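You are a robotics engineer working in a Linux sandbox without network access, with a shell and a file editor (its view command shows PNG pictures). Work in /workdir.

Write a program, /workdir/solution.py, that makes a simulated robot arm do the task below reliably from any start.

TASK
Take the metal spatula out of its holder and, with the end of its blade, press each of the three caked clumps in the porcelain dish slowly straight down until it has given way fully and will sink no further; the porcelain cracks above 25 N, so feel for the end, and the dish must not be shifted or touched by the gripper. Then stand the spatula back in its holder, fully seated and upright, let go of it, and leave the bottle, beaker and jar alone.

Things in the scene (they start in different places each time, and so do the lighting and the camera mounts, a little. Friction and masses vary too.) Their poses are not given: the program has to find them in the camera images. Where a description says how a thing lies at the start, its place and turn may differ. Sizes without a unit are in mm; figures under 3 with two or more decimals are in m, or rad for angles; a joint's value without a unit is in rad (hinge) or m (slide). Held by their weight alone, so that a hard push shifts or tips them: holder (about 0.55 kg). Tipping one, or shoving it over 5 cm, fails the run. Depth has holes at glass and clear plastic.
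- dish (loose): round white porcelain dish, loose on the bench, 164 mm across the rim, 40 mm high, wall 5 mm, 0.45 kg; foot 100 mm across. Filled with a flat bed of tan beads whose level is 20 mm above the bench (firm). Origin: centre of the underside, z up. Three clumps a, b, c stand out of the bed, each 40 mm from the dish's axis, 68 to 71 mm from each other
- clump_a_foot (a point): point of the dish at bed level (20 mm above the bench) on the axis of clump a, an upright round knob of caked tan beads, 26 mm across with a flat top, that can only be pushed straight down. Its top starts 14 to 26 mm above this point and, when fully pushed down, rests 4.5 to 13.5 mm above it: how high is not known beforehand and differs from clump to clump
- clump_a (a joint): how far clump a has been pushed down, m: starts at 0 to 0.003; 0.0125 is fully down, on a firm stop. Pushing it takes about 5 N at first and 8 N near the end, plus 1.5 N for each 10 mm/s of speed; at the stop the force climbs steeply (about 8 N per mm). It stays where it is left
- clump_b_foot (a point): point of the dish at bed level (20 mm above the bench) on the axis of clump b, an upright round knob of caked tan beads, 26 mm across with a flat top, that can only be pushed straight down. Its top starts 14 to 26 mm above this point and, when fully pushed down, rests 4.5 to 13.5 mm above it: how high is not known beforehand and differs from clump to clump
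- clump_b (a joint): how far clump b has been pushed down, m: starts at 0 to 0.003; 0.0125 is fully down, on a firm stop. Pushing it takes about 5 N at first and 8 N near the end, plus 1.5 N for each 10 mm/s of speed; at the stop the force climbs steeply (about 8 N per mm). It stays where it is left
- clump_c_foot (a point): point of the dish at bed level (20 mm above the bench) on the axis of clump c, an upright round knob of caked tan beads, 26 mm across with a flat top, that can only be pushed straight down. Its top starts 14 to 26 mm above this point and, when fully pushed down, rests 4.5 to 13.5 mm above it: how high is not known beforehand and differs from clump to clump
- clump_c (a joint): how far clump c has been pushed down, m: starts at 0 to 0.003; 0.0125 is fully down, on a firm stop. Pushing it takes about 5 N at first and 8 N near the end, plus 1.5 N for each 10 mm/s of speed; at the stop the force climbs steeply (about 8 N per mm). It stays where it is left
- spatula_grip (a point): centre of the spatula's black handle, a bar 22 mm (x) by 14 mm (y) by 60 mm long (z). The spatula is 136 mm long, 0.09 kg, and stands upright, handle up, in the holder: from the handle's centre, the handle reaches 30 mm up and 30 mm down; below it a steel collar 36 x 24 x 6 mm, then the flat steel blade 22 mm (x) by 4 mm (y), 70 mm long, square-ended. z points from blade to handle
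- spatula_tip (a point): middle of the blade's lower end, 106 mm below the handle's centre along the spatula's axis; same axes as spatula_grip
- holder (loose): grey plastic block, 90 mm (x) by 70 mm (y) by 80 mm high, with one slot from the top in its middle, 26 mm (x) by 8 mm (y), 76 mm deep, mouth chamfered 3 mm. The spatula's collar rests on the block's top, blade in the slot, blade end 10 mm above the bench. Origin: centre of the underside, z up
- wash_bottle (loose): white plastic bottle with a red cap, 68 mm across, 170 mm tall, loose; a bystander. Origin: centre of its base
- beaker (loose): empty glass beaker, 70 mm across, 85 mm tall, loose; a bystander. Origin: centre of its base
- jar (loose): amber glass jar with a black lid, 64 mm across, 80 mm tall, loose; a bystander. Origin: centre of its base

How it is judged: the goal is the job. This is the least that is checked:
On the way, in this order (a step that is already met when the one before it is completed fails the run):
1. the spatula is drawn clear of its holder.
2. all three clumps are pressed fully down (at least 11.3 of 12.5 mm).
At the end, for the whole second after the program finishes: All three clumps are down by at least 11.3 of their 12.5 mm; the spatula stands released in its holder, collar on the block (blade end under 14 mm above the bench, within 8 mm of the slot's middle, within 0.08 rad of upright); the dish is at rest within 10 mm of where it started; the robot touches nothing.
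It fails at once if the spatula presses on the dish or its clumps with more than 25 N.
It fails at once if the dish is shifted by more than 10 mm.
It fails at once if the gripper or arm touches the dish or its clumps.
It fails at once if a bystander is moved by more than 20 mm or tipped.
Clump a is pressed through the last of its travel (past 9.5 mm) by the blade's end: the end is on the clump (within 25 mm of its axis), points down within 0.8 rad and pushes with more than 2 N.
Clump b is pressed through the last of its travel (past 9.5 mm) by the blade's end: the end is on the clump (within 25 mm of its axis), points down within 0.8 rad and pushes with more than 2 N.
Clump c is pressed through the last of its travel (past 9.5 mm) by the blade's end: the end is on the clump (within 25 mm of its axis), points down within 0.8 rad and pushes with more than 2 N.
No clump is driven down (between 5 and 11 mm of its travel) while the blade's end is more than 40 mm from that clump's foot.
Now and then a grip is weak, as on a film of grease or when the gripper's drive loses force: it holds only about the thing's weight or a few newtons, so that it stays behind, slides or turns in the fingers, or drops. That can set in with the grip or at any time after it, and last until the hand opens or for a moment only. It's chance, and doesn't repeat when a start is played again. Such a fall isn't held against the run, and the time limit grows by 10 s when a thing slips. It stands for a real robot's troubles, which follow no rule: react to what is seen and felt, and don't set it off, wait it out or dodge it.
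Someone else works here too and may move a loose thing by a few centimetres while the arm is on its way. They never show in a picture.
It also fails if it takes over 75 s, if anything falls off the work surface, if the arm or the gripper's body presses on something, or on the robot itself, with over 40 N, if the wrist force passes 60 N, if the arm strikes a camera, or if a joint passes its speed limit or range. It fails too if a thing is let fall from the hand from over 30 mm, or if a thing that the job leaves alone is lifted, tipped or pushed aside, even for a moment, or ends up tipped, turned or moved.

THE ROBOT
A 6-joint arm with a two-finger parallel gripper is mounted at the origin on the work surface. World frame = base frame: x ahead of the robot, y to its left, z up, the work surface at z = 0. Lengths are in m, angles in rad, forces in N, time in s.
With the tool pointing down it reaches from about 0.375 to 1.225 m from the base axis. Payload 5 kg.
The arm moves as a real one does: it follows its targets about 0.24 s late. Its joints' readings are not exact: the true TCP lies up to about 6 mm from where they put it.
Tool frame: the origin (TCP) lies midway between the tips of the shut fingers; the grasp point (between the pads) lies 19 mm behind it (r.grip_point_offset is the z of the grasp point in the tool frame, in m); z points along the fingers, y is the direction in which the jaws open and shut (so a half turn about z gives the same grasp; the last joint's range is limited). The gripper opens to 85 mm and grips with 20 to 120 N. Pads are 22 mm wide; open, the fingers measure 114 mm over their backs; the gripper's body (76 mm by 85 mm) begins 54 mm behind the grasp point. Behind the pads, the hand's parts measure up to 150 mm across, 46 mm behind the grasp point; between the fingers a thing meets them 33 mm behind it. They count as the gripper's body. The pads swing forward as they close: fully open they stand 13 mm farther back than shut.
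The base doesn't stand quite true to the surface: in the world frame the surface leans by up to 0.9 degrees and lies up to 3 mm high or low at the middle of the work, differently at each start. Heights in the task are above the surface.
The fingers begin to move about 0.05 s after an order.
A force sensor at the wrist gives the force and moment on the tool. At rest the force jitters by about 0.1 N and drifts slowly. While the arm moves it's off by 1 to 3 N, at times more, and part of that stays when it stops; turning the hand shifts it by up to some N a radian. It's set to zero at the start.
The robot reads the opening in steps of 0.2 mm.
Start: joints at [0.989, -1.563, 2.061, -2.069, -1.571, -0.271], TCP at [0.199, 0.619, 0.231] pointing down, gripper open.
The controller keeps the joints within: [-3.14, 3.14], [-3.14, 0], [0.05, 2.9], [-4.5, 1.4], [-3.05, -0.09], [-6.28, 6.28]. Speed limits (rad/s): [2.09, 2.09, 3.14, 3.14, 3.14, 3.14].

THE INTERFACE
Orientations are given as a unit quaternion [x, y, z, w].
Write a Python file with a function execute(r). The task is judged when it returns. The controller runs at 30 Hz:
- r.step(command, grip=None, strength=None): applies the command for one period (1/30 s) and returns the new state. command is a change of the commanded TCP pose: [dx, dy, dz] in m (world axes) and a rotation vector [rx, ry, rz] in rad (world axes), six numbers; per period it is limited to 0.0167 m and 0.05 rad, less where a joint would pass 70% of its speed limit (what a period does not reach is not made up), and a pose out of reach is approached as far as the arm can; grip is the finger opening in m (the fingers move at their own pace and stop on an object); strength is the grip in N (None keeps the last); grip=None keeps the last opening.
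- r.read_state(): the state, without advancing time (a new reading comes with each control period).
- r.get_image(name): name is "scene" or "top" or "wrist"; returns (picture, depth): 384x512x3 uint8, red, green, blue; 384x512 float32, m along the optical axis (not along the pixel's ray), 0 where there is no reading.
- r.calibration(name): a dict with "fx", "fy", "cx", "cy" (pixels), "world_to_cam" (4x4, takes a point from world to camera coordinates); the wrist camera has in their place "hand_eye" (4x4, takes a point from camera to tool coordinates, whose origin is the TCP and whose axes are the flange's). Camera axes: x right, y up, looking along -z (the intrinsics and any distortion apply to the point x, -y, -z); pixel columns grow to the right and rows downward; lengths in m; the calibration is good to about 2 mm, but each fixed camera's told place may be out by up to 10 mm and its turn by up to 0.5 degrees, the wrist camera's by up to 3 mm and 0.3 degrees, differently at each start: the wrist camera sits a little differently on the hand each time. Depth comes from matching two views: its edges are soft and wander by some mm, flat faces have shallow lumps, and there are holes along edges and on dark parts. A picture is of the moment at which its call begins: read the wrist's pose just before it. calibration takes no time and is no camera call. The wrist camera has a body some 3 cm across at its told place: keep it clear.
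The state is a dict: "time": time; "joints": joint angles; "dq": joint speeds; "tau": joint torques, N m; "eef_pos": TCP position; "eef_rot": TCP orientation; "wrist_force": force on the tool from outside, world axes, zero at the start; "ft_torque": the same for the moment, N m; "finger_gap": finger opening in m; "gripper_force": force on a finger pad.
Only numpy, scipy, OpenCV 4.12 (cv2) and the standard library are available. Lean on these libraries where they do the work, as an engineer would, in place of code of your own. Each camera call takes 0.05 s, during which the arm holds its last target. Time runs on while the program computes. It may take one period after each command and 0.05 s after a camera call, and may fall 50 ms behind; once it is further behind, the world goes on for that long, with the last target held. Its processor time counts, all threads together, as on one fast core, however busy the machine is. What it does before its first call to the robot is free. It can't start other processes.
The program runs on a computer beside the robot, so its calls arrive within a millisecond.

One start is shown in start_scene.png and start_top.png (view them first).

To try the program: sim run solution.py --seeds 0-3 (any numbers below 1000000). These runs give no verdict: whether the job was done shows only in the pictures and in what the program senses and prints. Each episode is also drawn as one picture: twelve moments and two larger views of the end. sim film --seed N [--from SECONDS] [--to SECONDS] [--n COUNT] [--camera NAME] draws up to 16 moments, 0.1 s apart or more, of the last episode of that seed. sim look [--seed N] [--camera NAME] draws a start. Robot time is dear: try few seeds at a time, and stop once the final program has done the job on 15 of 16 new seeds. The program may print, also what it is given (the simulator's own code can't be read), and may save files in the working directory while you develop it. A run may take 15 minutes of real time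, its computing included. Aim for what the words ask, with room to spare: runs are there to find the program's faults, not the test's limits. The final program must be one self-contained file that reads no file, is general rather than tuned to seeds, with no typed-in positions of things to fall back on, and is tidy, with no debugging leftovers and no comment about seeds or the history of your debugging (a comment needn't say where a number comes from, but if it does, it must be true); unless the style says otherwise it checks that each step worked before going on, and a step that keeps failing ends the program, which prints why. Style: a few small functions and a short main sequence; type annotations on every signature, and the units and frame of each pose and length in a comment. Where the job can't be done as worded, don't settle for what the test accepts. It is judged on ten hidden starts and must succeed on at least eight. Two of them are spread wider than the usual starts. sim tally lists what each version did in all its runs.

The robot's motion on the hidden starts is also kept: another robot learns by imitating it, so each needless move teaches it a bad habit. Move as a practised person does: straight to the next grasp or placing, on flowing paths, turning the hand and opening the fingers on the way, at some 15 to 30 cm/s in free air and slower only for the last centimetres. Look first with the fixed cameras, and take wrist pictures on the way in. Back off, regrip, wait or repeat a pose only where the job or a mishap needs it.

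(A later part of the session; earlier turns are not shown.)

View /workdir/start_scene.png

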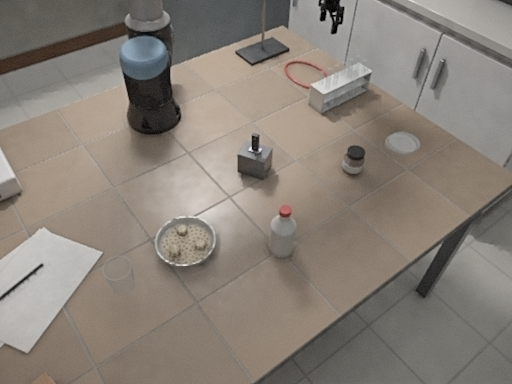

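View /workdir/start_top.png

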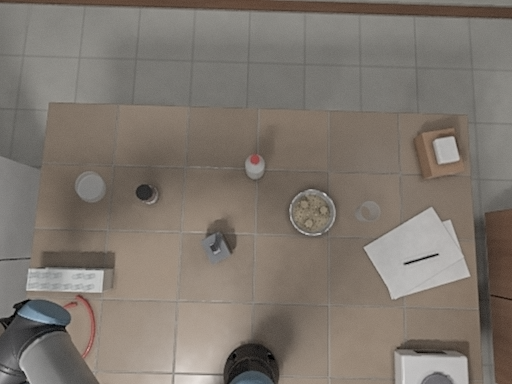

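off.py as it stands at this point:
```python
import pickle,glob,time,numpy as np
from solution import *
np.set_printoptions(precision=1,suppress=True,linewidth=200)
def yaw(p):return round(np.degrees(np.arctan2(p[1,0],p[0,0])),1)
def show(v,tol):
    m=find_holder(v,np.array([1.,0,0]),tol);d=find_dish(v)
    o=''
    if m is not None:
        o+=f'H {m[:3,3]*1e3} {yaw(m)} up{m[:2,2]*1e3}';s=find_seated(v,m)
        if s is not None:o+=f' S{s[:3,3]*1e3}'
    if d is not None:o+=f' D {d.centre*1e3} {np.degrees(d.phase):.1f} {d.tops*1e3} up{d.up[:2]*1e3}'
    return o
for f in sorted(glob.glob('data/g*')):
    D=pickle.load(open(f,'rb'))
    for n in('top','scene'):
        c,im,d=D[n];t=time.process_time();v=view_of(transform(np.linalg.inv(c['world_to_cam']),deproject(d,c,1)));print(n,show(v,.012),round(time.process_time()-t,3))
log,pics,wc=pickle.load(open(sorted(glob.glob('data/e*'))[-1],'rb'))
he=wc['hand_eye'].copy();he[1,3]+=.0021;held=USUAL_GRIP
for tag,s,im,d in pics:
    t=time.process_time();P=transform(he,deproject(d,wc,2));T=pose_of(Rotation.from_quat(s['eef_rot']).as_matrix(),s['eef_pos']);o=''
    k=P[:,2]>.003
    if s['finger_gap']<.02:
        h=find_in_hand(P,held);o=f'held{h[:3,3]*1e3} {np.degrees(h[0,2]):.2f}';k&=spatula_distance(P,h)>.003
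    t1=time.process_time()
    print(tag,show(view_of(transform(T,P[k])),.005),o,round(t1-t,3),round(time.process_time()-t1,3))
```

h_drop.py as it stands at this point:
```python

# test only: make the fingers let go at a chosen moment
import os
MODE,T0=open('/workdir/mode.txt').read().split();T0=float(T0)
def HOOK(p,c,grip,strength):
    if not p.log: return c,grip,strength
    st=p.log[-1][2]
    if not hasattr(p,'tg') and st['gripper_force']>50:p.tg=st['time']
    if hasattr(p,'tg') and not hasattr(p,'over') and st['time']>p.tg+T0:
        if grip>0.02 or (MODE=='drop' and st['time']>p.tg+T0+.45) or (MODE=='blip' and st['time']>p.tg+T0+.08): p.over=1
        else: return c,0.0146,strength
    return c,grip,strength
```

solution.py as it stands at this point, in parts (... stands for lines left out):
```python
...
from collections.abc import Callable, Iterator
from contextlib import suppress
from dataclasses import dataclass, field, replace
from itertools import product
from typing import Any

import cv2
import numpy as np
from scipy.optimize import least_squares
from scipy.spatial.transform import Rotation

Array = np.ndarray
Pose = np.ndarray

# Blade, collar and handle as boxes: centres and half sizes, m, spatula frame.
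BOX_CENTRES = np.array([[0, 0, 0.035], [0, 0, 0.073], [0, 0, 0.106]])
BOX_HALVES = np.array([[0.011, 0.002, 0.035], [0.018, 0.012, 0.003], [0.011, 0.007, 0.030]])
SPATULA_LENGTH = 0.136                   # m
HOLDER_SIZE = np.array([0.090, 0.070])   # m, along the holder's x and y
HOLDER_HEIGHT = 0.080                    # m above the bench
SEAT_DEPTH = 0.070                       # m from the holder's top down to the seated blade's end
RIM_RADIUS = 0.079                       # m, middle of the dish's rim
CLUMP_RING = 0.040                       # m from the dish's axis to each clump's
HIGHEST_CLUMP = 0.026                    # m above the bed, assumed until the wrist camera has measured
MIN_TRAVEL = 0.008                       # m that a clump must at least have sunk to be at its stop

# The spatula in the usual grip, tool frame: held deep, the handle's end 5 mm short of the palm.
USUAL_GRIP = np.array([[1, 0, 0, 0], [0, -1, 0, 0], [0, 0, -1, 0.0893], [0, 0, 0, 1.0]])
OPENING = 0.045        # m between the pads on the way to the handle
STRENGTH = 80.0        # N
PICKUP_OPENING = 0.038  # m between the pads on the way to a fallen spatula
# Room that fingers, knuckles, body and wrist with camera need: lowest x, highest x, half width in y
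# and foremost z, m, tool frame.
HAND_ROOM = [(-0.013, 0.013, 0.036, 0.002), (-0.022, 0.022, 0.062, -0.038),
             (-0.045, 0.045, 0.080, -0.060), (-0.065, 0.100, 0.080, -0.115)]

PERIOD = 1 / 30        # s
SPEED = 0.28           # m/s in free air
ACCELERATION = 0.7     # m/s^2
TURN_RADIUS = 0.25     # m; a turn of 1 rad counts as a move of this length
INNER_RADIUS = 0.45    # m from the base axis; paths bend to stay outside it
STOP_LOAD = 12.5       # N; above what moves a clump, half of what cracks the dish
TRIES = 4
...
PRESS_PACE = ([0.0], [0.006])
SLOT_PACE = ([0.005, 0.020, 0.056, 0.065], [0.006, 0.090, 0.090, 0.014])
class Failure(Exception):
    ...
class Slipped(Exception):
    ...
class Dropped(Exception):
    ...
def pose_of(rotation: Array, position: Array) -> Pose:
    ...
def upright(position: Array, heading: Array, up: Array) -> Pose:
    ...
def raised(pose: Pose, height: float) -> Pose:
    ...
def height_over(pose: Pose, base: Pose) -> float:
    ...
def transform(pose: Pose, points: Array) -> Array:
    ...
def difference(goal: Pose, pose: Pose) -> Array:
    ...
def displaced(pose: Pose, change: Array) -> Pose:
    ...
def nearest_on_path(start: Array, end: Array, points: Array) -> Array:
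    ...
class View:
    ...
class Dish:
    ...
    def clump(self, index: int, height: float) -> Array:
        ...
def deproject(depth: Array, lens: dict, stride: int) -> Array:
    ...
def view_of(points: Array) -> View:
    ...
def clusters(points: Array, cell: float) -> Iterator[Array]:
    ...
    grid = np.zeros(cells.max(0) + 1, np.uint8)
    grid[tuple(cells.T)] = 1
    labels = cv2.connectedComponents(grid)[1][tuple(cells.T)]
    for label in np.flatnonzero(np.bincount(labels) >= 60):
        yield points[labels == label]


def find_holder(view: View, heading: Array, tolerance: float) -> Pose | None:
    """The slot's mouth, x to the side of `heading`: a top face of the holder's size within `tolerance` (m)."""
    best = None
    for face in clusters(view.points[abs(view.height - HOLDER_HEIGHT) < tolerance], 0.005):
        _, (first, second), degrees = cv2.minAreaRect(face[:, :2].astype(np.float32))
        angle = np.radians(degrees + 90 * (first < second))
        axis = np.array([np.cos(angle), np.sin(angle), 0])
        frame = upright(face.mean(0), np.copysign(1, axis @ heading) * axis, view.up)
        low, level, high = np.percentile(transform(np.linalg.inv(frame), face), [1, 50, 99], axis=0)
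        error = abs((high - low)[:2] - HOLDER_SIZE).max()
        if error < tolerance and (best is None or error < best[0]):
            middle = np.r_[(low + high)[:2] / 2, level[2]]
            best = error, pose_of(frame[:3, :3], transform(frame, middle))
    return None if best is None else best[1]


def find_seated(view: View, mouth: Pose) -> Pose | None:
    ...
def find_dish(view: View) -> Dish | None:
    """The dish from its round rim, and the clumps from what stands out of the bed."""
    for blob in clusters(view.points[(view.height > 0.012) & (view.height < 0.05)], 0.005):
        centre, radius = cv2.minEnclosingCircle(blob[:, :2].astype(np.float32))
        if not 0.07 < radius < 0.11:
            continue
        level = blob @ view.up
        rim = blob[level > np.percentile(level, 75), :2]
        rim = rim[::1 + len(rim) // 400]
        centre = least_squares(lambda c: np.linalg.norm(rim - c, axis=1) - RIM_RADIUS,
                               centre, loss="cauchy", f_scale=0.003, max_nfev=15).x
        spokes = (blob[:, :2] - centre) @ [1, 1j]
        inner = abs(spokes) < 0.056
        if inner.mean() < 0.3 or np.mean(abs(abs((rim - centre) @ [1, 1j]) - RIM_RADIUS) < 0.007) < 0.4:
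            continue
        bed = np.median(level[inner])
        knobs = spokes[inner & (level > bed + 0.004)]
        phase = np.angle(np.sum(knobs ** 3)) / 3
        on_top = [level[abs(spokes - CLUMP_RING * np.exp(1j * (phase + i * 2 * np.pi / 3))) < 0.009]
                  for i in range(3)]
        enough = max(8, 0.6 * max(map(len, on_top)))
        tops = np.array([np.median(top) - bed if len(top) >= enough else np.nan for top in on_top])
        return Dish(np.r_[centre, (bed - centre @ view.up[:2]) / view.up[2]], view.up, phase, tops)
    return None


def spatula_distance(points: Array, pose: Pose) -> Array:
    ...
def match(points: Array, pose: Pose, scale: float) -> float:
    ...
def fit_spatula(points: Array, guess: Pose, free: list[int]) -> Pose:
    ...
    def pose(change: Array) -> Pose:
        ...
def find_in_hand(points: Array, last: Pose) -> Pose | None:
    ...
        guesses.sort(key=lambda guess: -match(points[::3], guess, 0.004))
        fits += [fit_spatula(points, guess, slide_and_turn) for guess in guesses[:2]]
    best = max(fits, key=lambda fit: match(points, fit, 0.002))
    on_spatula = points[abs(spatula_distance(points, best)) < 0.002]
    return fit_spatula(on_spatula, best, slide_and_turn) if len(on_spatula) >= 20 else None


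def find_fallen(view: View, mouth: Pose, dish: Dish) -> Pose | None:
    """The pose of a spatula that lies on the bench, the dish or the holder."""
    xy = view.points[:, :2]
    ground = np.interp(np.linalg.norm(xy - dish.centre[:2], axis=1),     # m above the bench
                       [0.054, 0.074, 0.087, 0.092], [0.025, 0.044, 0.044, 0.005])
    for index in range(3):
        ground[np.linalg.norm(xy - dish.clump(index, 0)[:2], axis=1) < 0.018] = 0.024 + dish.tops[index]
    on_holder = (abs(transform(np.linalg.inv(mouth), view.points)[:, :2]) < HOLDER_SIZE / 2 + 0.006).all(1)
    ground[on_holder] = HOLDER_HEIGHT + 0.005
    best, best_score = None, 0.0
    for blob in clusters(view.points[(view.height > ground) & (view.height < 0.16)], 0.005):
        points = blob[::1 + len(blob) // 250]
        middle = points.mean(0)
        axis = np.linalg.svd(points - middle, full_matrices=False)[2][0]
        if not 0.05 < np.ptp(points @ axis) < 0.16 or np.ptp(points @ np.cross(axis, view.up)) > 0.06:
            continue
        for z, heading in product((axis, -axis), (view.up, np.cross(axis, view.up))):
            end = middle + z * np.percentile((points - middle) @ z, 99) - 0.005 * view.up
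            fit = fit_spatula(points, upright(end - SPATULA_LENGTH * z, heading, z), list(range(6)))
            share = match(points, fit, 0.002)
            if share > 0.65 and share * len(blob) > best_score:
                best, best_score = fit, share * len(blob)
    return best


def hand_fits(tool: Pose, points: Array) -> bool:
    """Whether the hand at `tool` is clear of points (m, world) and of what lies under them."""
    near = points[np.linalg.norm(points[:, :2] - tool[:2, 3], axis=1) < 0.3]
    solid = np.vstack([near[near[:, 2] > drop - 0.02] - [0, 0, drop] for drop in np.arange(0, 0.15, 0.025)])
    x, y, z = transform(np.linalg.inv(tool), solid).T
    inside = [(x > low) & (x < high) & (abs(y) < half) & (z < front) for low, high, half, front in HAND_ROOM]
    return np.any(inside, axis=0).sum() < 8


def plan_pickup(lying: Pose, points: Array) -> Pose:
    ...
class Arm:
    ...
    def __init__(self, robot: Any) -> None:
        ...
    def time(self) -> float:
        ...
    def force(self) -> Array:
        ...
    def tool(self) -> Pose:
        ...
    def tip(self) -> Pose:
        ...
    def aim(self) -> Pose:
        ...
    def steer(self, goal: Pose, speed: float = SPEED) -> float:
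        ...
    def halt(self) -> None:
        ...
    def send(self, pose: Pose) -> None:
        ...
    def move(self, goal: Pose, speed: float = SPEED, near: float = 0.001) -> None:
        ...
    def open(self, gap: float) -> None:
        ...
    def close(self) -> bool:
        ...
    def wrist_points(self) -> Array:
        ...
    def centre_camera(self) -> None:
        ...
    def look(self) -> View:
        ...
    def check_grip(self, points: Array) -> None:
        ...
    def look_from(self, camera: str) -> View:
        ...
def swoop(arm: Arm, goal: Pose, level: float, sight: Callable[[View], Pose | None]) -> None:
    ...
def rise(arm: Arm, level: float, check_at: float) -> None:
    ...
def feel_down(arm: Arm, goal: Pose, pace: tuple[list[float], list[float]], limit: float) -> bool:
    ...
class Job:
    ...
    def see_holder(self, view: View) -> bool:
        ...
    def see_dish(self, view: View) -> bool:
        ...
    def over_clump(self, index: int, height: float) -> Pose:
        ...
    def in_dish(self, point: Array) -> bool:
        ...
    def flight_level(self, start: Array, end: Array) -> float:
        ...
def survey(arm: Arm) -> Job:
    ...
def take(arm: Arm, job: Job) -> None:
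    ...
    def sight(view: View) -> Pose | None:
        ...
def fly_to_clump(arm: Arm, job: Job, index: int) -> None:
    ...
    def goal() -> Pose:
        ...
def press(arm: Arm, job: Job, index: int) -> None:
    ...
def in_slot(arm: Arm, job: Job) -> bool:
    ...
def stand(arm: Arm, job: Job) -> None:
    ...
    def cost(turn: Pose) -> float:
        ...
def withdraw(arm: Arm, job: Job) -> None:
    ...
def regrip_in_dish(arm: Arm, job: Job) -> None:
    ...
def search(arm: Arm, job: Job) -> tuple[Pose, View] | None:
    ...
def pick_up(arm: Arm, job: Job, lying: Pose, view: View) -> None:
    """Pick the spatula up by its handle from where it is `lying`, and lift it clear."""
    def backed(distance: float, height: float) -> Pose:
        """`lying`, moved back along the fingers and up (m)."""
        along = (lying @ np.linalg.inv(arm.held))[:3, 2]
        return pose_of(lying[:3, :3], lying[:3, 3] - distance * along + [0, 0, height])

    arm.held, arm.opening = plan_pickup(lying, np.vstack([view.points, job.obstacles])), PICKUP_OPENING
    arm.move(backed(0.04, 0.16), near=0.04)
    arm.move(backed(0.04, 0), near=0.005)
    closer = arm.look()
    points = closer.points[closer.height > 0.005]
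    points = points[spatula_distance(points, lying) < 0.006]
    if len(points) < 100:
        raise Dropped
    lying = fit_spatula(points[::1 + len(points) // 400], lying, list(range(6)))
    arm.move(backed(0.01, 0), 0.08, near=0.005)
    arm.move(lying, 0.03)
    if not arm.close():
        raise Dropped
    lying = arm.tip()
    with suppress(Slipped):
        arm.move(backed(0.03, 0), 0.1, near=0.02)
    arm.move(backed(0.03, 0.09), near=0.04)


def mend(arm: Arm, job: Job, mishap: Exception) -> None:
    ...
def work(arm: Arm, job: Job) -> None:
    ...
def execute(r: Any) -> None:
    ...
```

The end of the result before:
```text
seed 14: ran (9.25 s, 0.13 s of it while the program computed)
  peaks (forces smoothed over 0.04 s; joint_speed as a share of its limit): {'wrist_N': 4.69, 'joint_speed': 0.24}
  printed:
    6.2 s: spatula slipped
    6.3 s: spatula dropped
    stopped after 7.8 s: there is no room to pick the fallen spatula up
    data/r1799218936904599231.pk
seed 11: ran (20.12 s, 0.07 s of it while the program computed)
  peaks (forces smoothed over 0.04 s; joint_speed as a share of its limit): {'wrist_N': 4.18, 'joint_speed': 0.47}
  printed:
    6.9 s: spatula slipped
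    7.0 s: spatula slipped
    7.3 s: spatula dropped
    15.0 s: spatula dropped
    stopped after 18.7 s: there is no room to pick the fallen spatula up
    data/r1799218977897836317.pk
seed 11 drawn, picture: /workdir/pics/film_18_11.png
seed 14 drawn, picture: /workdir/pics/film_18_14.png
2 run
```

```bash
cd /workdir; cat > pv.py <<'E'
import pickle,sys,glob,cv2,numpy as np
log,pics,cal=pickle.load(open(sys.argv[1],'rb'));t0=float(sys.argv[2]);t1=float(sys.argv[3]) if len(sys.argv)>3 else 99
ims=[]
for n,s,im,d in pics:
    if t0<=s['time']<=t1:
        im=cv2.imdecode(im,1)[...,::-1].copy();cv2.putText(im,f"{s['time']:.2f}",(5,20),0,.6,(0,255,0),2);ims.append(im)
ims=ims[:12]
while len(ims)%3:ims.append(ims[0]*0)
cv2.imwrite('m.png',np.vstack([np.hstack(ims[i:i+3]) for i in range(0,len(ims),3)]))
E
python3 pv.py data/r1799218936904599231.pk 6; cp m.png m2.png; python3 pv.py data/r1799218977897836317.pk 7
```

View /workdir/m2.png

View /workdir/m.png

View /workdir/pics/film_18_11.png

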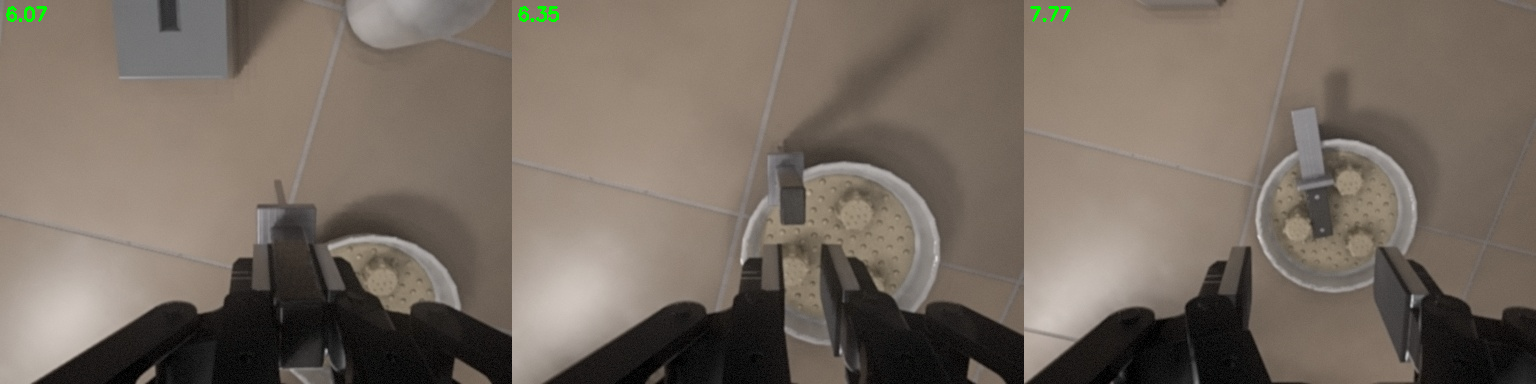

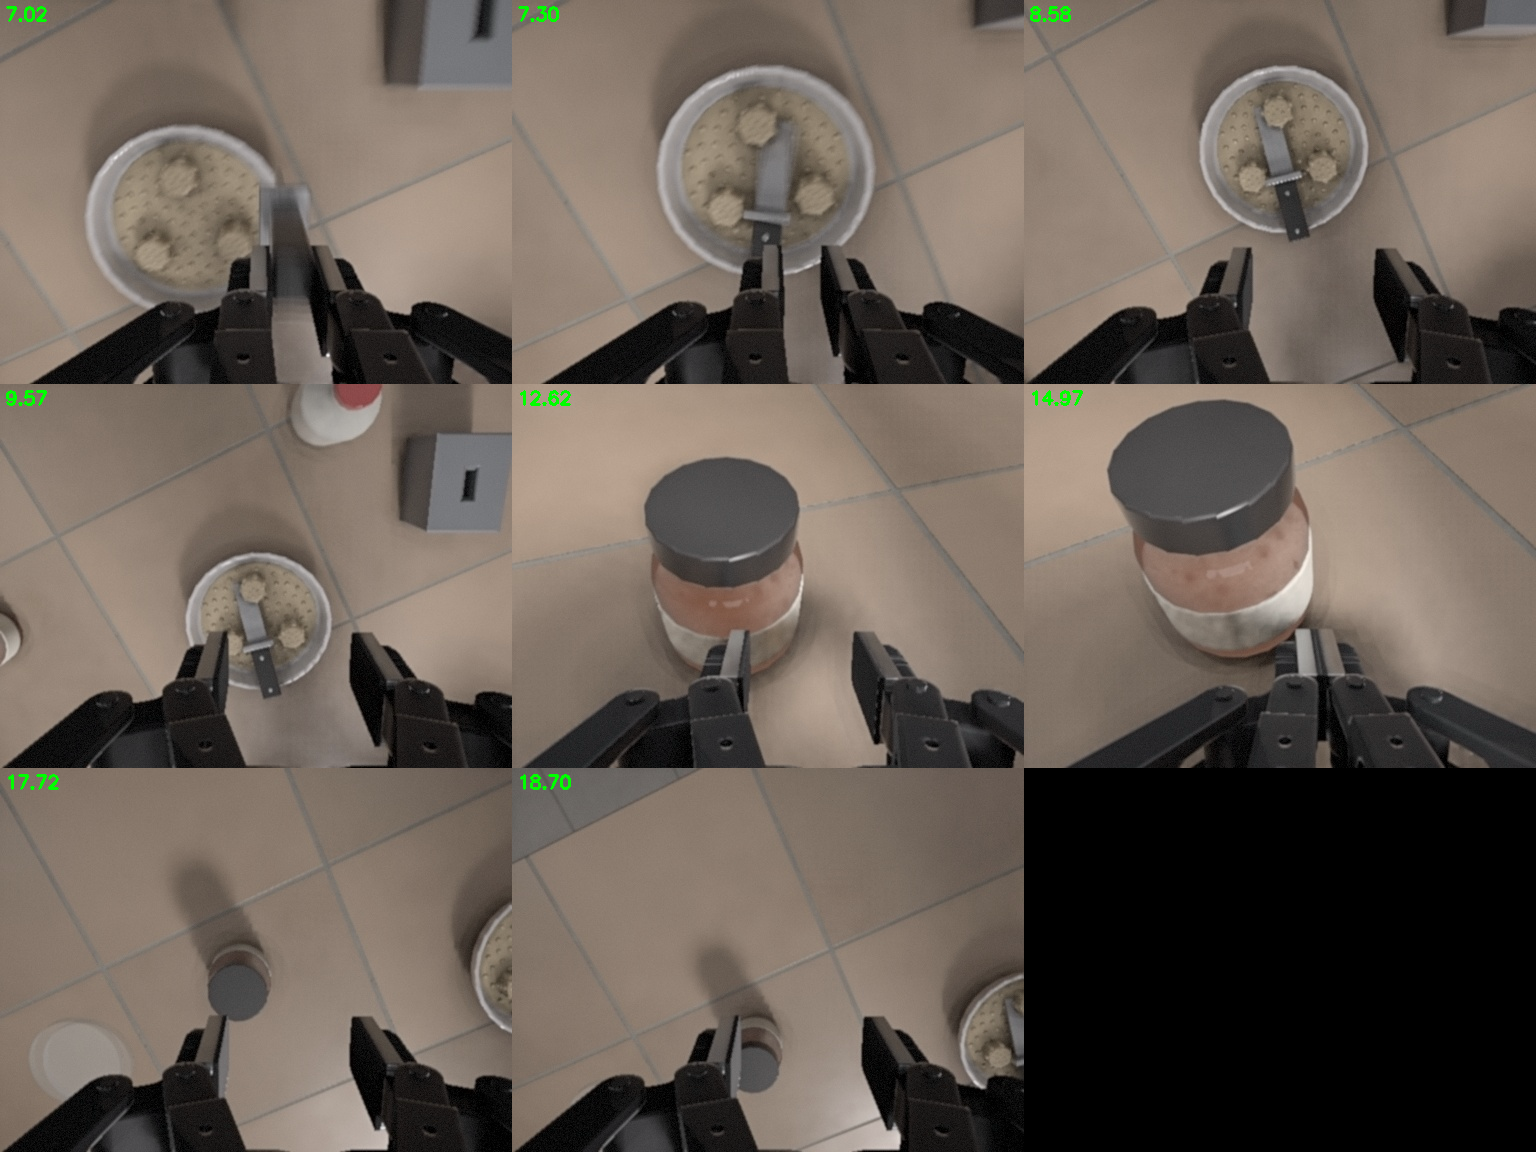

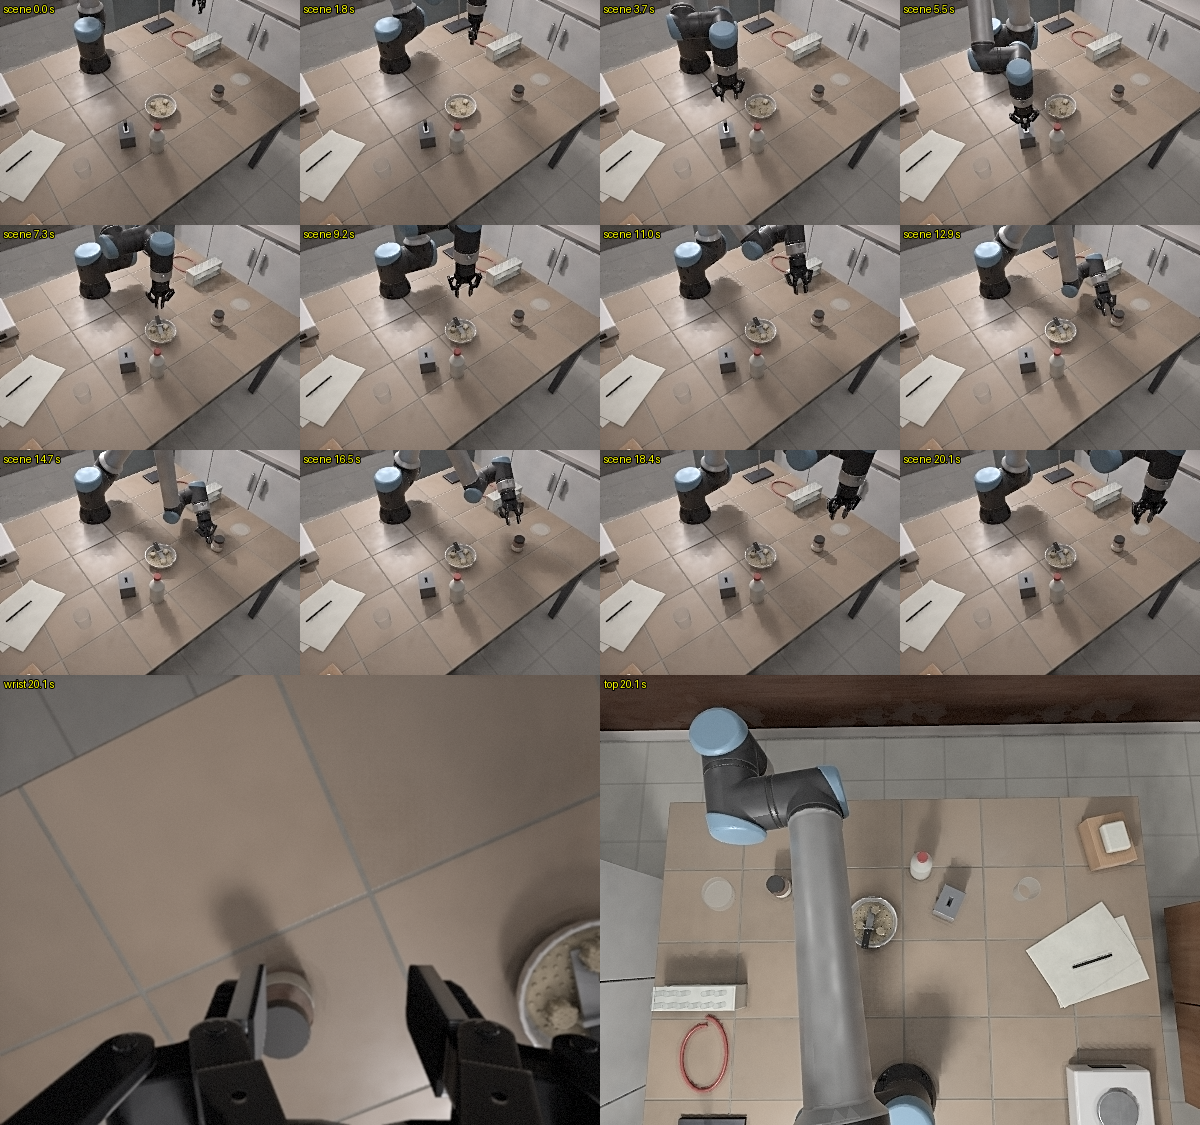

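```bash
cd /workdir; python3 - <<'E'
s=open('solution.py').read()
def rep(a,b):
    global s
    assert s.count(a)==1,(s.count(a),a)
    s=s.replace(a,b)
def between(a,b,new):
    global s
    i=s.index(a);j=s.index(b,i);s=s[:i]+new+s[j:]
between("def find_fallen","def hand_fits",'''def coverage(view: View, pose: Pose) -> float:
    """Share of the upper side of a spatula at `pose` that the picture shows where it should be."""
    upper = int(abs(pose[2, 1]) > abs(pose[2, 0]))
    shares = np.zeros((3, 16, 3))    # of each box's half size
    shares[..., upper] = np.sign(pose[2, upper])
    shares[..., [1 - upper, 2]] = list(product((-0.6, 0.6), np.linspace(-0.9, 0.9, 8)))
    surface = transform(pose, (BOX_CENTRES[:, None] + shares * BOX_HALVES[:, None]).reshape(-1, 3))
    near = view.points[(view.height > 0.003) & (np.linalg.norm(view.points - surface.mean(0), axis=1) < 0.1)]
    return float(np.mean(KDTree(near).query(surface)[0] < 0.003))


def find_fallen(view: View, mouth: Pose, dish: Dish) -> Pose | None:
    """The pose of a spatula that lies on the bench, the dish or the holder."""
    xy = view.points[:, :2]
    ground = np.interp(np.linalg.norm(xy - dish.centre[:2], axis=1),     # m above the bench
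                       [0.056, 0.076, 0.086, 0.090], [0.024, 0.043, 0.043, 0.005])
    for index in range(3):
        ground[np.linalg.norm(xy - dish.clump(index, 0)[:2], axis=1) < 0.018] = 0.024 + dish.tops[index]
    on_holder = (abs(transform(np.linalg.inv(mouth), view.points)[:, :2]) < HOLDER_SIZE / 2 + 0.006).all(1)
    ground[on_holder] = HOLDER_HEIGHT + 0.005
    fits = []
    for blob in clusters(view.points[(view.height > ground) & (view.height < 0.16)], 0.004):
        points = blob[::1 + len(blob) // 200]
        middle = points.mean(0)
        axis = np.linalg.svd(points - middle, full_matrices=False)[2][0]
        side = np.cross(axis, view.up)
        if not 0.04 < np.ptp(points @ axis) < 0.16 or np.ptp(points @ side) > 0.07:
            continue
        for z, heading in product((axis, -axis), (view.up, side)):
            end = middle + z * np.percentile((points - middle) @ z, 99) - 0.005 * view.up
            fit = fit_spatula(points, upright(end - SPATULA_LENGTH * z, heading, z), list(range(6)))
            fits.append((min(match(points, fit, 0.002), coverage(view, fit)), fit))
    score, best = max(fits, key=lambda fit: fit[0], default=(0, None))
    return best if score > 0.7 else None


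''')
rep("from scipy.spatial.transform","from scipy.spatial import KDTree\nfrom scipy.spatial.transform")
rep("PICKUP_OPENING = 0.038","PICKUP_OPENING = 0.034")
rep("(-0.013, 0.013, 0.036, 0.002)","(-0.013, 0.013, 0.032, 0.002)")
open('solution.py','w').write(s)
E
cat > off3.py <<'E'
import pickle,sys,time,numpy as np,cv2
import solution as S
from solution import *
np.set_printoptions(precision=3,suppress=True,linewidth=200)
out=[]
_cov=S.coverage;_m=S.match
def cov(v,p):
    c=_cov(v,p);print('    cand',p[:3,3],p[:3,2],'cov',round(c,2),'match',round(last[0],2));return c
last=[0]
def m(*a):last[0]=_m(*a);return last[0]
S.coverage=cov;S.match=m
for f,t0 in zip(sys.argv[1::2],sys.argv[2::2]):
    log,pics,cal=pickle.load(open(f,'rb'));wc=cal['wrist'];dish=mouth=None
    for n,s,im,d in pics[2:]:
        P=transform(wc['hand_eye'],deproject(d/1e4,wc,2));T=pose_of(Rotation.from_quat(s['eef_rot']).as_matrix(),s['eef_pos'])
        v=view_of(transform(T,P[P[:,2]>(.1 if s['finger_gap']<.02 else .003)]))
        if s['time']<float(t0):
            h=find_holder(v,np.array([1.,0,0]),.005);mouth=mouth if h is None else h
            if dish is None:
                c=cal['top'];dish=find_dish(view_of(transform(np.linalg.inv(c['world_to_cam']),deproject(pics[1][3]/1e4,c,1))));dish.tops[:]=.026
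            continue
        d2=find_dish(v);print(s['time'],d2 and d2.centre,dish.centre)
        t=time.process_time();L=find_fallen(v,mouth,replace(dish,centre=(d2 or dish).centre));print('  ->',None if L is None else (L[:3,3],L[:3,2],L[2,:2]),time.process_time()-t)
        img=cv2.imdecode(im,1)[...,::-1].copy()
        if L is not None:
            q=np.array([c+h*np.array(k) for c,h in zip(BOX_CENTRES,BOX_HALVES) for k in product((-1,1),repeat=3)]);q=transform(np.linalg.inv(T@wc['hand_eye'])@L,q)
            for x,y,z in q:cv2.circle(img,(int(wc['cx']-wc['fx']*x/z),int(wc['cy']+wc['fy']*y/z)),1,(0,255,0),-1)
            try:
                t=time.process_time();h=plan_pickup(L,v.points);print('  plan slant',np.degrees(np.arccos(-h[2,2])),np.linalg.inv(h)[:3,3],time.process_time()-t)
            except Failure as e:print('  ',e,time.process_time()-t)
        out.append(img)
while len(out)%3:out.append(out[0]*0)
cv2.imwrite('m.png',np.vstack([np.hstack(out[i:i+3]) for i in range(0,len(out),3)]))
E
OMP_NUM_THREADS=1 python3 off3.py data/r1799218936904599231.pk 7.5 data/r1799218977897836317.pk 8
```

```text
7.7667 None [ 0.466 -0.077  0.021]
    cand [ 0.58  -0.116  0.035] [-0.891 -0.454 -0.007] cov 0.27 match 0.48
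    cand [ 0.578 -0.11   0.048] [-0.857 -0.507 -0.091] cov 0.19 match 0.57
    cand [ 0.429 -0.188  0.036] [ 0.911  0.413 -0.024] cov 0.21 match 0.53
    cand [ 0.424 -0.19   0.04 ] [ 0.898  0.44  -0.025] cov 0.21 match 0.53
  -> None 0.17761632299999985
8.5833 [0.528 0.095 0.021] [0.52  0.098 0.023]
  -> None 0.018273232999999944
9.5667 [0.529 0.094 0.022] [0.52  0.098 0.023]
    cand [0.576 0.094 0.017] [-0.974  0.134  0.184] cov 0.65 match 0.59
    cand [0.575 0.09  0.021] [-0.963  0.195  0.186] cov 0.88 match 0.84
    cand [0.432 0.115 0.048] [ 0.955 -0.147 -0.257] cov 0.85 match 0.54
    cand [0.437 0.121 0.059] [ 0.924 -0.2   -0.326] cov 0.71 match 0.63
    cand [0.718 0.343 0.036] [-0.941  0.289 -0.177] cov 0.1 match 0.75
    cand [0.724 0.344 0.035] [-0.937  0.294 -0.191] cov 0.02 match 0.58
    cand [0.522 0.4   0.002] [ 0.951 -0.271  0.15 ] cov 0.06 match 0.71
    cand [0.524 0.406 0.013] [ 0.956 -0.291  0.046] cov 0.06 match 0.57
    cand [ 0.692 -0.051  0.152] [ 0.06   0.217 -0.974] cov 0.1 match 0.27
    cand [ 0.699 -0.05   0.151] [-0.059  0.306 -0.95 ] cov 0.21 match 0.34
    cand [ 0.686 -0.021  0.024] [ 0.078 -0.269  0.96 ] cov 0.38 match 0.29
    cand [ 0.695 -0.023  0.018] [ 0.018 -0.221  0.975] cov 0.19 match 0.28
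  -> (array([0.575, 0.09 , 0.021]), array([-0.963,  0.195,  0.186]), array([-0.025, -0.982])) 0.5259232199999997
  plan slant 45.0 [-0.     0.001  0.121] 0.10856723700000037
12.6167 None [0.52  0.098 0.023]
    cand [ 0.637  0.3   -0.076] [-0.388  0.446  0.807] cov 0.12 match 0.58
    cand [ 0.65   0.301 -0.068] [-0.522  0.403  0.752] cov 0.12 match 0.54
    cand [0.552 0.393 0.098] [ 0.399 -0.426 -0.812] cov 0.12 match 0.58
    cand [0.543 0.387 0.103] [ 0.463 -0.378 -0.802] cov 0.17 match 0.62
    cand [0.689 0.406 0.131] [-0.567 -0.133 -0.813] cov 0.27 match 0.36
    cand [0.697 0.39  0.123] [-0.653  0.083 -0.753] cov 0.44 match 0.42
    cand [ 0.576  0.394 -0.035] [0.551 0.033 0.834] cov 0.23 match 0.33
    cand [ 0.581  0.399 -0.038] [ 0.518 -0.008  0.856] cov 0.35 match 0.33
  -> None 0.3779314220000001
14.9667 None [0.52  0.098 0.023]
  -> None 0.005873328999999927
17.7167 [0.532 0.096 0.021] [0.52  0.098 0.023]
    cand [0.699 0.318 0.073] [-0.561  0.828 -0.023] cov 0.29 match 0.51
    cand [ 0.702  0.354 -0.026] [-0.457  0.331  0.825] cov 0.1 match 0.21
    cand [0.631 0.404 0.147] [ 0.242 -0.149 -0.959] cov 0.1 match 0.35
    cand [0.604 0.416 0.125] [ 0.607 -0.316 -0.729] cov 0.31 match 0.31
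  -> None 0.16313163099999972
18.7 [0.532 0.093 0.024] [0.52  0.098 0.023]
    cand [0.619 0.089 0.004] [-0.939  0.273  0.209] cov 0.38 match 0.62
    cand [0.619 0.081 0.018] [-0.923  0.369  0.11 ] cov 0.31 match 0.6
    cand [0.439 0.136 0.04 ] [ 0.938 -0.296 -0.183] cov 0.54 match 0.72
    cand [0.445 0.149 0.04 ] [ 0.913 -0.38  -0.152] cov 0.44 match 0.68
    cand [ 0.724  0.344 -0.012] [-0.613  0.36   0.704] cov 0.08 match 0.3
    cand [ 0.7    0.363 -0.036] [-0.444  0.181  0.878] cov 0.08 match 0.29
    cand [0.635 0.391 0.148] [ 0.185 -0.115 -0.976] cov 0.15 match 0.43
    cand [0.63  0.4   0.146] [ 0.256 -0.187 -0.948] cov 0.19 match 0.41
  -> None 0.3075857339999999
```

```bash
cd /workdir; python3 - <<'E'
s=open('solution.py').read()
def rep(a,b):
    global s
    assert s.count(a)==1,(s.count(a),a)
    s=s.replace(a,b)
rep('''        centre, radius = cv2.minEnclosingCircle(blob[:, :2].astype(np.float32))
        if not 0.07 < radius < 0.11:
''','''        centre, radius = cv2.minEnclosingCircle(blob[:, :2].astype(np.float32))
        if not 0.07 < radius < 0.15:
''')
rep('''        centre = least_squares(lambda c: np.linalg.norm(rim - c, axis=1) - RIM_RADIUS,
                               centre, loss''','''        if radius > 0.095:    # something lies against the dish
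            centre = np.median(blob[:, :2], axis=0)
        centre = least_squares(lambda c: np.linalg.norm(rim - c, axis=1) - RIM_RADIUS,
                               centre, loss''')
open('solution.py','w').write(s)
s=open('off3.py').read()
s=s.replace("for f,t0 in","""_cl=S.clusters;keep=[]
def cl(p,c):keep.append(p);return _cl(p,c)
S.clusters=cl
for f,t0 in""").replace("        if L is not None:\n","""        for x,y,z in transform(np.linalg.inv(T@wc['hand_eye']),keep[-1]):img[int(wc['cy']+wc['fy']*y/z)%384,int(wc['cx']-wc['fx']*x/z)%512]=(0,0,255)
        if L is not None:
""").replace("if s['time']<float(t0):","if s['time']>float(t0)+2:break\n        if s['time']<float(t0):").replace("out.append(img)","out.append(cv2.resize(img[30:330,130:430],None,fx=2,fy=2))")
open('off3.py','w').write(s)
E
OMP_NUM_THREADS=1 python3 off3.py data/r1799218936904599231.pk 7.5 data/r1799218977897836317.pk 8
```

View /workdir/m.png

```text
7.7667 None [ 0.466 -0.077  0.021]
    cand [ 0.58  -0.116  0.035] [-0.891 -0.454 -0.007] cov 0.27 match 0.48
    cand [ 0.578 -0.11   0.048] [-0.857 -0.507 -0.091] cov 0.19 match 0.57
    cand [ 0.429 -0.188  0.036] [ 0.911  0.413 -0.024] cov 0.21 match 0.53
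    cand [ 0.424 -0.19   0.04 ] [ 0.898  0.44  -0.025] cov 0.21 match 0.53
  -> None 0.12879739599999995
8.5833 [0.528 0.095 0.021] [0.52  0.098 0.023]
  -> None 0.01330976000000006
9.5667 [0.529 0.094 0.022] [0.52  0.098 0.023]
    cand [0.576 0.094 0.017] [-0.974  0.134  0.184] cov 0.65 match 0.59
    cand [0.575 0.09  0.021] [-0.963  0.195  0.186] cov 0.88 match 0.84
    cand [0.432 0.115 0.048] [ 0.955 -0.147 -0.257] cov 0.85 match 0.54
    cand [0.437 0.121 0.059] [ 0.924 -0.2   -0.326] cov 0.71 match 0.63
    cand [0.718 0.343 0.036] [-0.941  0.289 -0.177] cov 0.1 match 0.75
    cand [0.724 0.344 0.035] [-0.937  0.294 -0.191] cov 0.02 match 0.58
    cand [0.522 0.4   0.002] [ 0.951 -0.271  0.15 ] cov 0.06 match 0.71
    cand [0.524 0.406 0.013] [ 0.956 -0.291  0.046] cov 0.06 match 0.57
    cand [ 0.692 -0.051  0.152] [ 0.06   0.217 -0.974] cov 0.1 match 0.27
    cand [ 0.699 -0.05   0.151] [-0.059  0.306 -0.95 ] cov 0.21 match 0.34
    cand [ 0.686 -0.021  0.024] [ 0.078 -0.269  0.96 ] cov 0.38 match 0.29
    cand [ 0.695 -0.023  0.018] [ 0.018 -0.221  0.975] cov 0.19 match 0.28
  -> (array([0.575, 0.09 , 0.021]), array([-0.963,  0.195,  0.186]), array([-0.025, -0.982])) 0.3968212419999999
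  plan slant 45.0 [-0.     0.001  0.121] 0.0712088700000002
```

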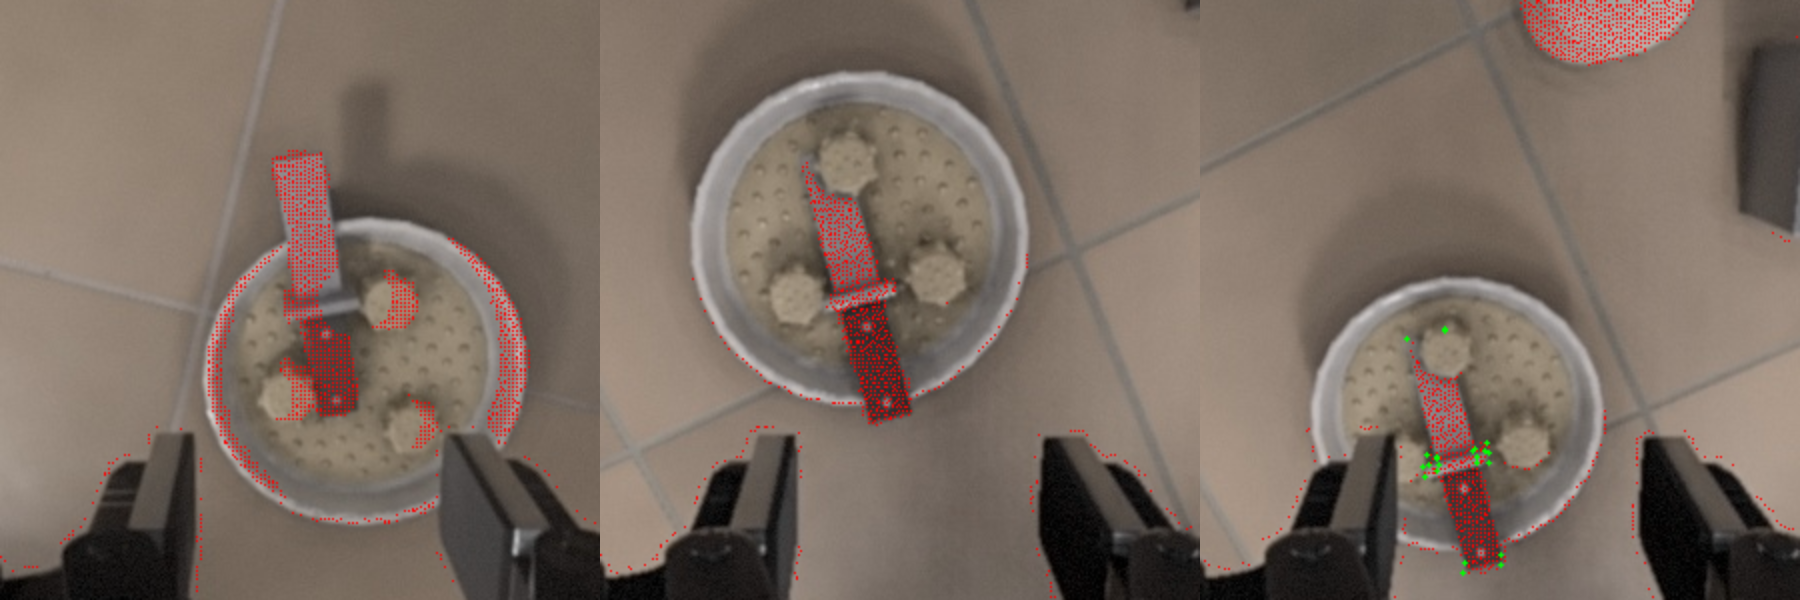

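```bash
cd /workdir; python3 - <<'E'
s=open('solution.py').read()
def rep(a,b):
    global s
    assert s.count(a)==1,(s.count(a),a)
    s=s.replace(a,b)
rep('''        if inner.mean() < 0.3 or np.mean(abs(abs((rim - centre) @ [1, 1j]) - RIM_RADIUS) < 0.007) < 0.4:
''','''        ring = (rim - centre) @ [1, 1j]
        sectors = np.unique(np.degrees(np.angle(ring[abs(abs(ring) - RIM_RADIUS) < 0.006])) // 10)
        if inner.mean() < 0.3 or len(sectors) < 18:
''')
rep("np.percentile(level, 75)","np.percentile(level, 70)")
rep("clusters(view.points[(view.height > ground) & (view.height < 0.16)], 0.004)","clusters(solid(view.points[(view.height > ground) & (view.height < 0.16)]), 0.004)")
rep('''def find_holder(''','''def solid(points: Array) -> Array:
    """Wrist camera points (m) without the thin trails that depth leaves along edges."""
    return points[KDTree(points).query(points, k=[9])[0][:, 0] < 0.005]


def find_holder(''')
rep('''    solid = np.vstack([near''','''    columns = np.vstack([near''')
rep("np.linalg.inv(tool), solid)","np.linalg.inv(tool), columns)")
rep("np.vstack([view.points, job.obstacles])","np.vstack([solid(view.points), job.obstacles])")
open('solution.py','w').write(s)
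E
sed -i 's/plan_pickup(L,v.points)/plan_pickup(L,solid(v.points))/' off3.py
OMP_NUM_THREADS=1 python3 off3.py data/r1799218936904599231.pk 7.5 data/r1799218977897836317.pk 8 | grep -v "cov 0.[0-5]"; python3 off.py | cut -c1-130 | grep -E " D |^top|^scene"
```

```text
7.7667 [ 0.469 -0.093  0.028] [ 0.466 -0.077  0.021]
    cand [ 0.569 -0.028  0.045] [-0.898 -0.426 -0.115] cov 0.96 match 0.63
    cand [ 0.567 -0.028  0.054] [-0.899 -0.408 -0.161] cov 1.0 match 0.89
    cand [ 0.441 -0.087  0.029] [0.904 0.415 0.104] cov 0.67 match 0.62
  -> (array([ 0.567, -0.028,  0.054]), array([-0.899, -0.408, -0.161]), array([ 0.04 , -0.986])) 0.193440665
   there is no room to pick the fallen spatula up 0.4536799469999999
8.5833 [0.529 0.095 0.021] [0.52  0.099 0.023]
    cand [0.577 0.095 0.022] [-0.974  0.135  0.184] cov 0.92 match 0.89
    cand [0.432 0.119 0.048] [ 0.952 -0.173 -0.253] cov 0.9 match 0.6
    cand [0.437 0.119 0.061] [ 0.926 -0.177 -0.332] cov 0.73 match 0.69
  -> (array([0.577, 0.095, 0.022]), array([-0.974,  0.135,  0.184]), array([ 0.005, -0.983])) 0.1436223179999998
  plan slant 45.0 [-0.     0.008  0.098] 0.12801910700000008
9.5667 [0.529 0.094 0.022] [0.52  0.099 0.023]
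    cand [0.577 0.091 0.02 ] [-0.971  0.137  0.195] cov 0.85 match 0.87
  -> (array([0.577, 0.091, 0.02 ]), array([-0.971,  0.137,  0.195]), array([-0.015, -0.981])) 0.4915180000000001
  plan slant 45.0 [-0.     0.008  0.098] 0.24283793599999992
top H [ 635.7 -107.1   85.3] -30.5 up[ -5.7 -11. ] D [517.3 176.1  31.6] 4.6 [17.8 16.6 17.7] up[ -5.7 -11. ] 0.254
scene H [ 626.3 -104.6   75.9] -31.1 up[ -2.  -15.6] D [505.6 185.5  24.5] 1.9 [15.7 11.9 20.7] up[ -2.  -15.6] 0.271
top H [583.5  70.5  78.7] -24.5 up[-12.2   1.7] D [ 526.2 -104.5   19.4] 30.4 [17.7 18.1 17.8] up[-12.2   1.7] 0.239
scene H [582.   74.5  69. ] -23.8 up[-16.4  -0.3] D [ 525.1 -100.6   10.3] 28.4 [19.5 18.7 15.7] up[-16.4  -0.3] 0.253
top H [592.9 257.7  79.3] -6.5 up[15.1 -6.1] D [ 522.6 -217.8   19.6] 54.1 [16.5 11.1 18.5] up[15.1 -6.1] 0.206
scene H [601.7 245.2  75.6] -10.3 up[12.3 -2.2] D [ 532.8 -231.1   15.9] 55.2 [15.2 14.6 19.8] up[12.3 -2.2] 0.242
top H [ 580.8 -170.6   86.1] 17.8 up[ 2.6 -9.3] D [570.4 104.1  32.3] -7.2 [19.9 20.  14.2] up[ 2.6 -9.3] 0.221
scene H [ 573.2 -174.4   92.9] 17.0 up[  7.2 -12.3] D [565.6 104.6  39.2] -6.0 [ nan 10.7 14.3] up[  7.2 -12.3] 0.243
top H [498.1 159.9  76.7] -32.6 up[  1.9 -12.4] D [ 432.7 -261.6   14.2] 0.8 [22.6 18.1 18.4] up[  1.9 -12.4] 0.22
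scene H [497.1 149.1  82.5] -34.4 up[ 4.8 -8.1] D [ 436.9 -271.    22.1] 1.4 [20.6 15.9 19.5] up[ 4.8 -8.1] 0.256
top H [ 555.3 -231.9   81.3] -23.4 up[13.1  3. ] D [578.  214.9  21.8] -20.3 [18.2 21.2 19.1] up[13.1  3. ] 0.191
scene H [ 559.7 -239.3   90.6] -21.8 up[14.3  3.2] D [574.5 215.2  32.2] -16.2 [16.3 18.5 15.3] up[14.3  3.2] 0.266
move  D [ 532.9 -236.8   26.9] 57.4 [18.2 15.9 21.5] up[12.8  9.3] held[-2.1  0.  93.4] 0.25 0.241 0.111
move  D [ 530.5 -238.9   26.2] 58.5 [18.2  nan 21.4] up[13.9  9.5] held[-2.1  0.  93.2] 0.17 0.257 0.111
dish  D [ 529.9 -239.5   26. ] 57.3 [18.4  nan 21.6] up[14.8 10. ] held[-2.2  0.  93.3] 0.23 0.254 0.096
clump  D [ 531.6 -238.    25.8] 56.7 [18.3 16.1 21.4] up[14.4  9.5] held[-2.   0.  93.3] 0.09 0.211 0.111
pressed  D [ 532.7 -237.9   25.2] 57.3 [18.6 16.2 21.5] up[15.2  9.3] held[-3.5  0.  93.2] 0.86 0.269 0.114
after  D [ 531. -239.   26.] 56.9 [18.4 16.2 21.5] up[15.   9.1] held[-2.2  0.  93.3] 0.20 0.255 0.111
move  D [ 529.1 -238.6   26.4] 57.0 [18.3 15.7 21.4] up[14.4  9.2] held[-2.2  0.  93.3] 0.14 0.241 0.111
move  D [ 532.5 -236.9   26.9] 57.5 [18.3 15.9 21.6] up[13.4  9.5] held[-2.2  0.  93.3] 0.20 0.256 0.112
```

```bash
cd /workdir; sed -i 's/return best if score > 0.7 else/return best if score > 0.75 else/' solution.py
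cat > t.sh <<'E'
#!/bin/bash
# mode time seeds
n=dev_$1_$2.py; sed "s|open('/workdir/mode.txt').read().split()|'$1','$2'|" h_drop.py > /tmp/h_$1_$2.py
sed "s|'dev.py'|'$n'|" mk.py > /tmp/mk_$1_$2.py; python3 /tmp/mk_$1_$2.py /tmp/h_$1_$2.py; sim run $n --seeds $3 > /tmp/o_$1_$2.txt 2>&1; echo "== $*"; cat /tmp/o_$1_$2.txt; rm $n
E
chmod +x t.sh; ./t.sh drop 1.5 1; ./t.sh weak 0.25 13; ./t.sh weak 4.5 14
```

```text
== drop 1.5 1
seed 1: ran (50.88 s, 0.1 s of it while the program computed)
  peaks (forces smoothed over 0.04 s; joint_speed as a share of its limit): {'wrist_N': 14.33, 'joint_speed': 0.42}
  printed:
    5.9 s: spatula slipped
    6.3 s: spatula dropped
    25.5 s: spatula slipped
    clump 1: stop felt 9.8 mm down, 6.3 mm above the bed
    30.8 s: spatula slipped
    clump 0: stop felt 12.3 mm down, 6.2 mm above the bed
    clump 2: stop felt 14.4 mm down, 7.2 mm above the bed
    done after 49.5 s
    data/r1799219314909199647.pk
seed 1 drawn, picture: /workdir/pics/film_19_1.png
1 run
== weak 0.25 13
seed 13: ran (37.9 s)
  peaks (forces smoothed over 0.04 s; joint_speed as a share of its limit): {'wrist_N': 14.53, 'joint_speed': 0.28}
  printed:
    5.2 s: spatula slipped
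    9.1 s: spatula slipped
    14.8 s: spatula slipped
    18.2 s: spatula slipped
    clump 2: stop felt 13.4 mm down, 1.8 mm above the bed
    clump 1: stop felt 11.6 mm down, 11.0 mm above the bed
    clump 0: stop felt 13.1 mm down, 6.6 mm above the bed
    done after 36.5 s
    data/r1799219509369178838.pk
seed 13 drawn, picture: /workdir/pics/film_20_13.png
1 run
== weak 4.5 14
seed 14: ran (31.07 s)
  peaks (forces smoothed over 0.04 s; joint_speed as a share of its limit): {'wrist_N': 15.36, 'joint_speed': 0.24}
  printed:
    9.1 s: spatula slipped
    clump 2: stop felt 14.4 mm down, 0.9 mm above the bed
    clump 1: stop felt 13.2 mm down, 9.0 mm above the bed
    clump 0: stop felt 14.6 mm down, 2.1 mm above the bed
    done after 29.7 s
    data/r1799219635636696926.pk
seed 14 drawn, picture: /workdir/pics/film_21_14.png
1 run
```

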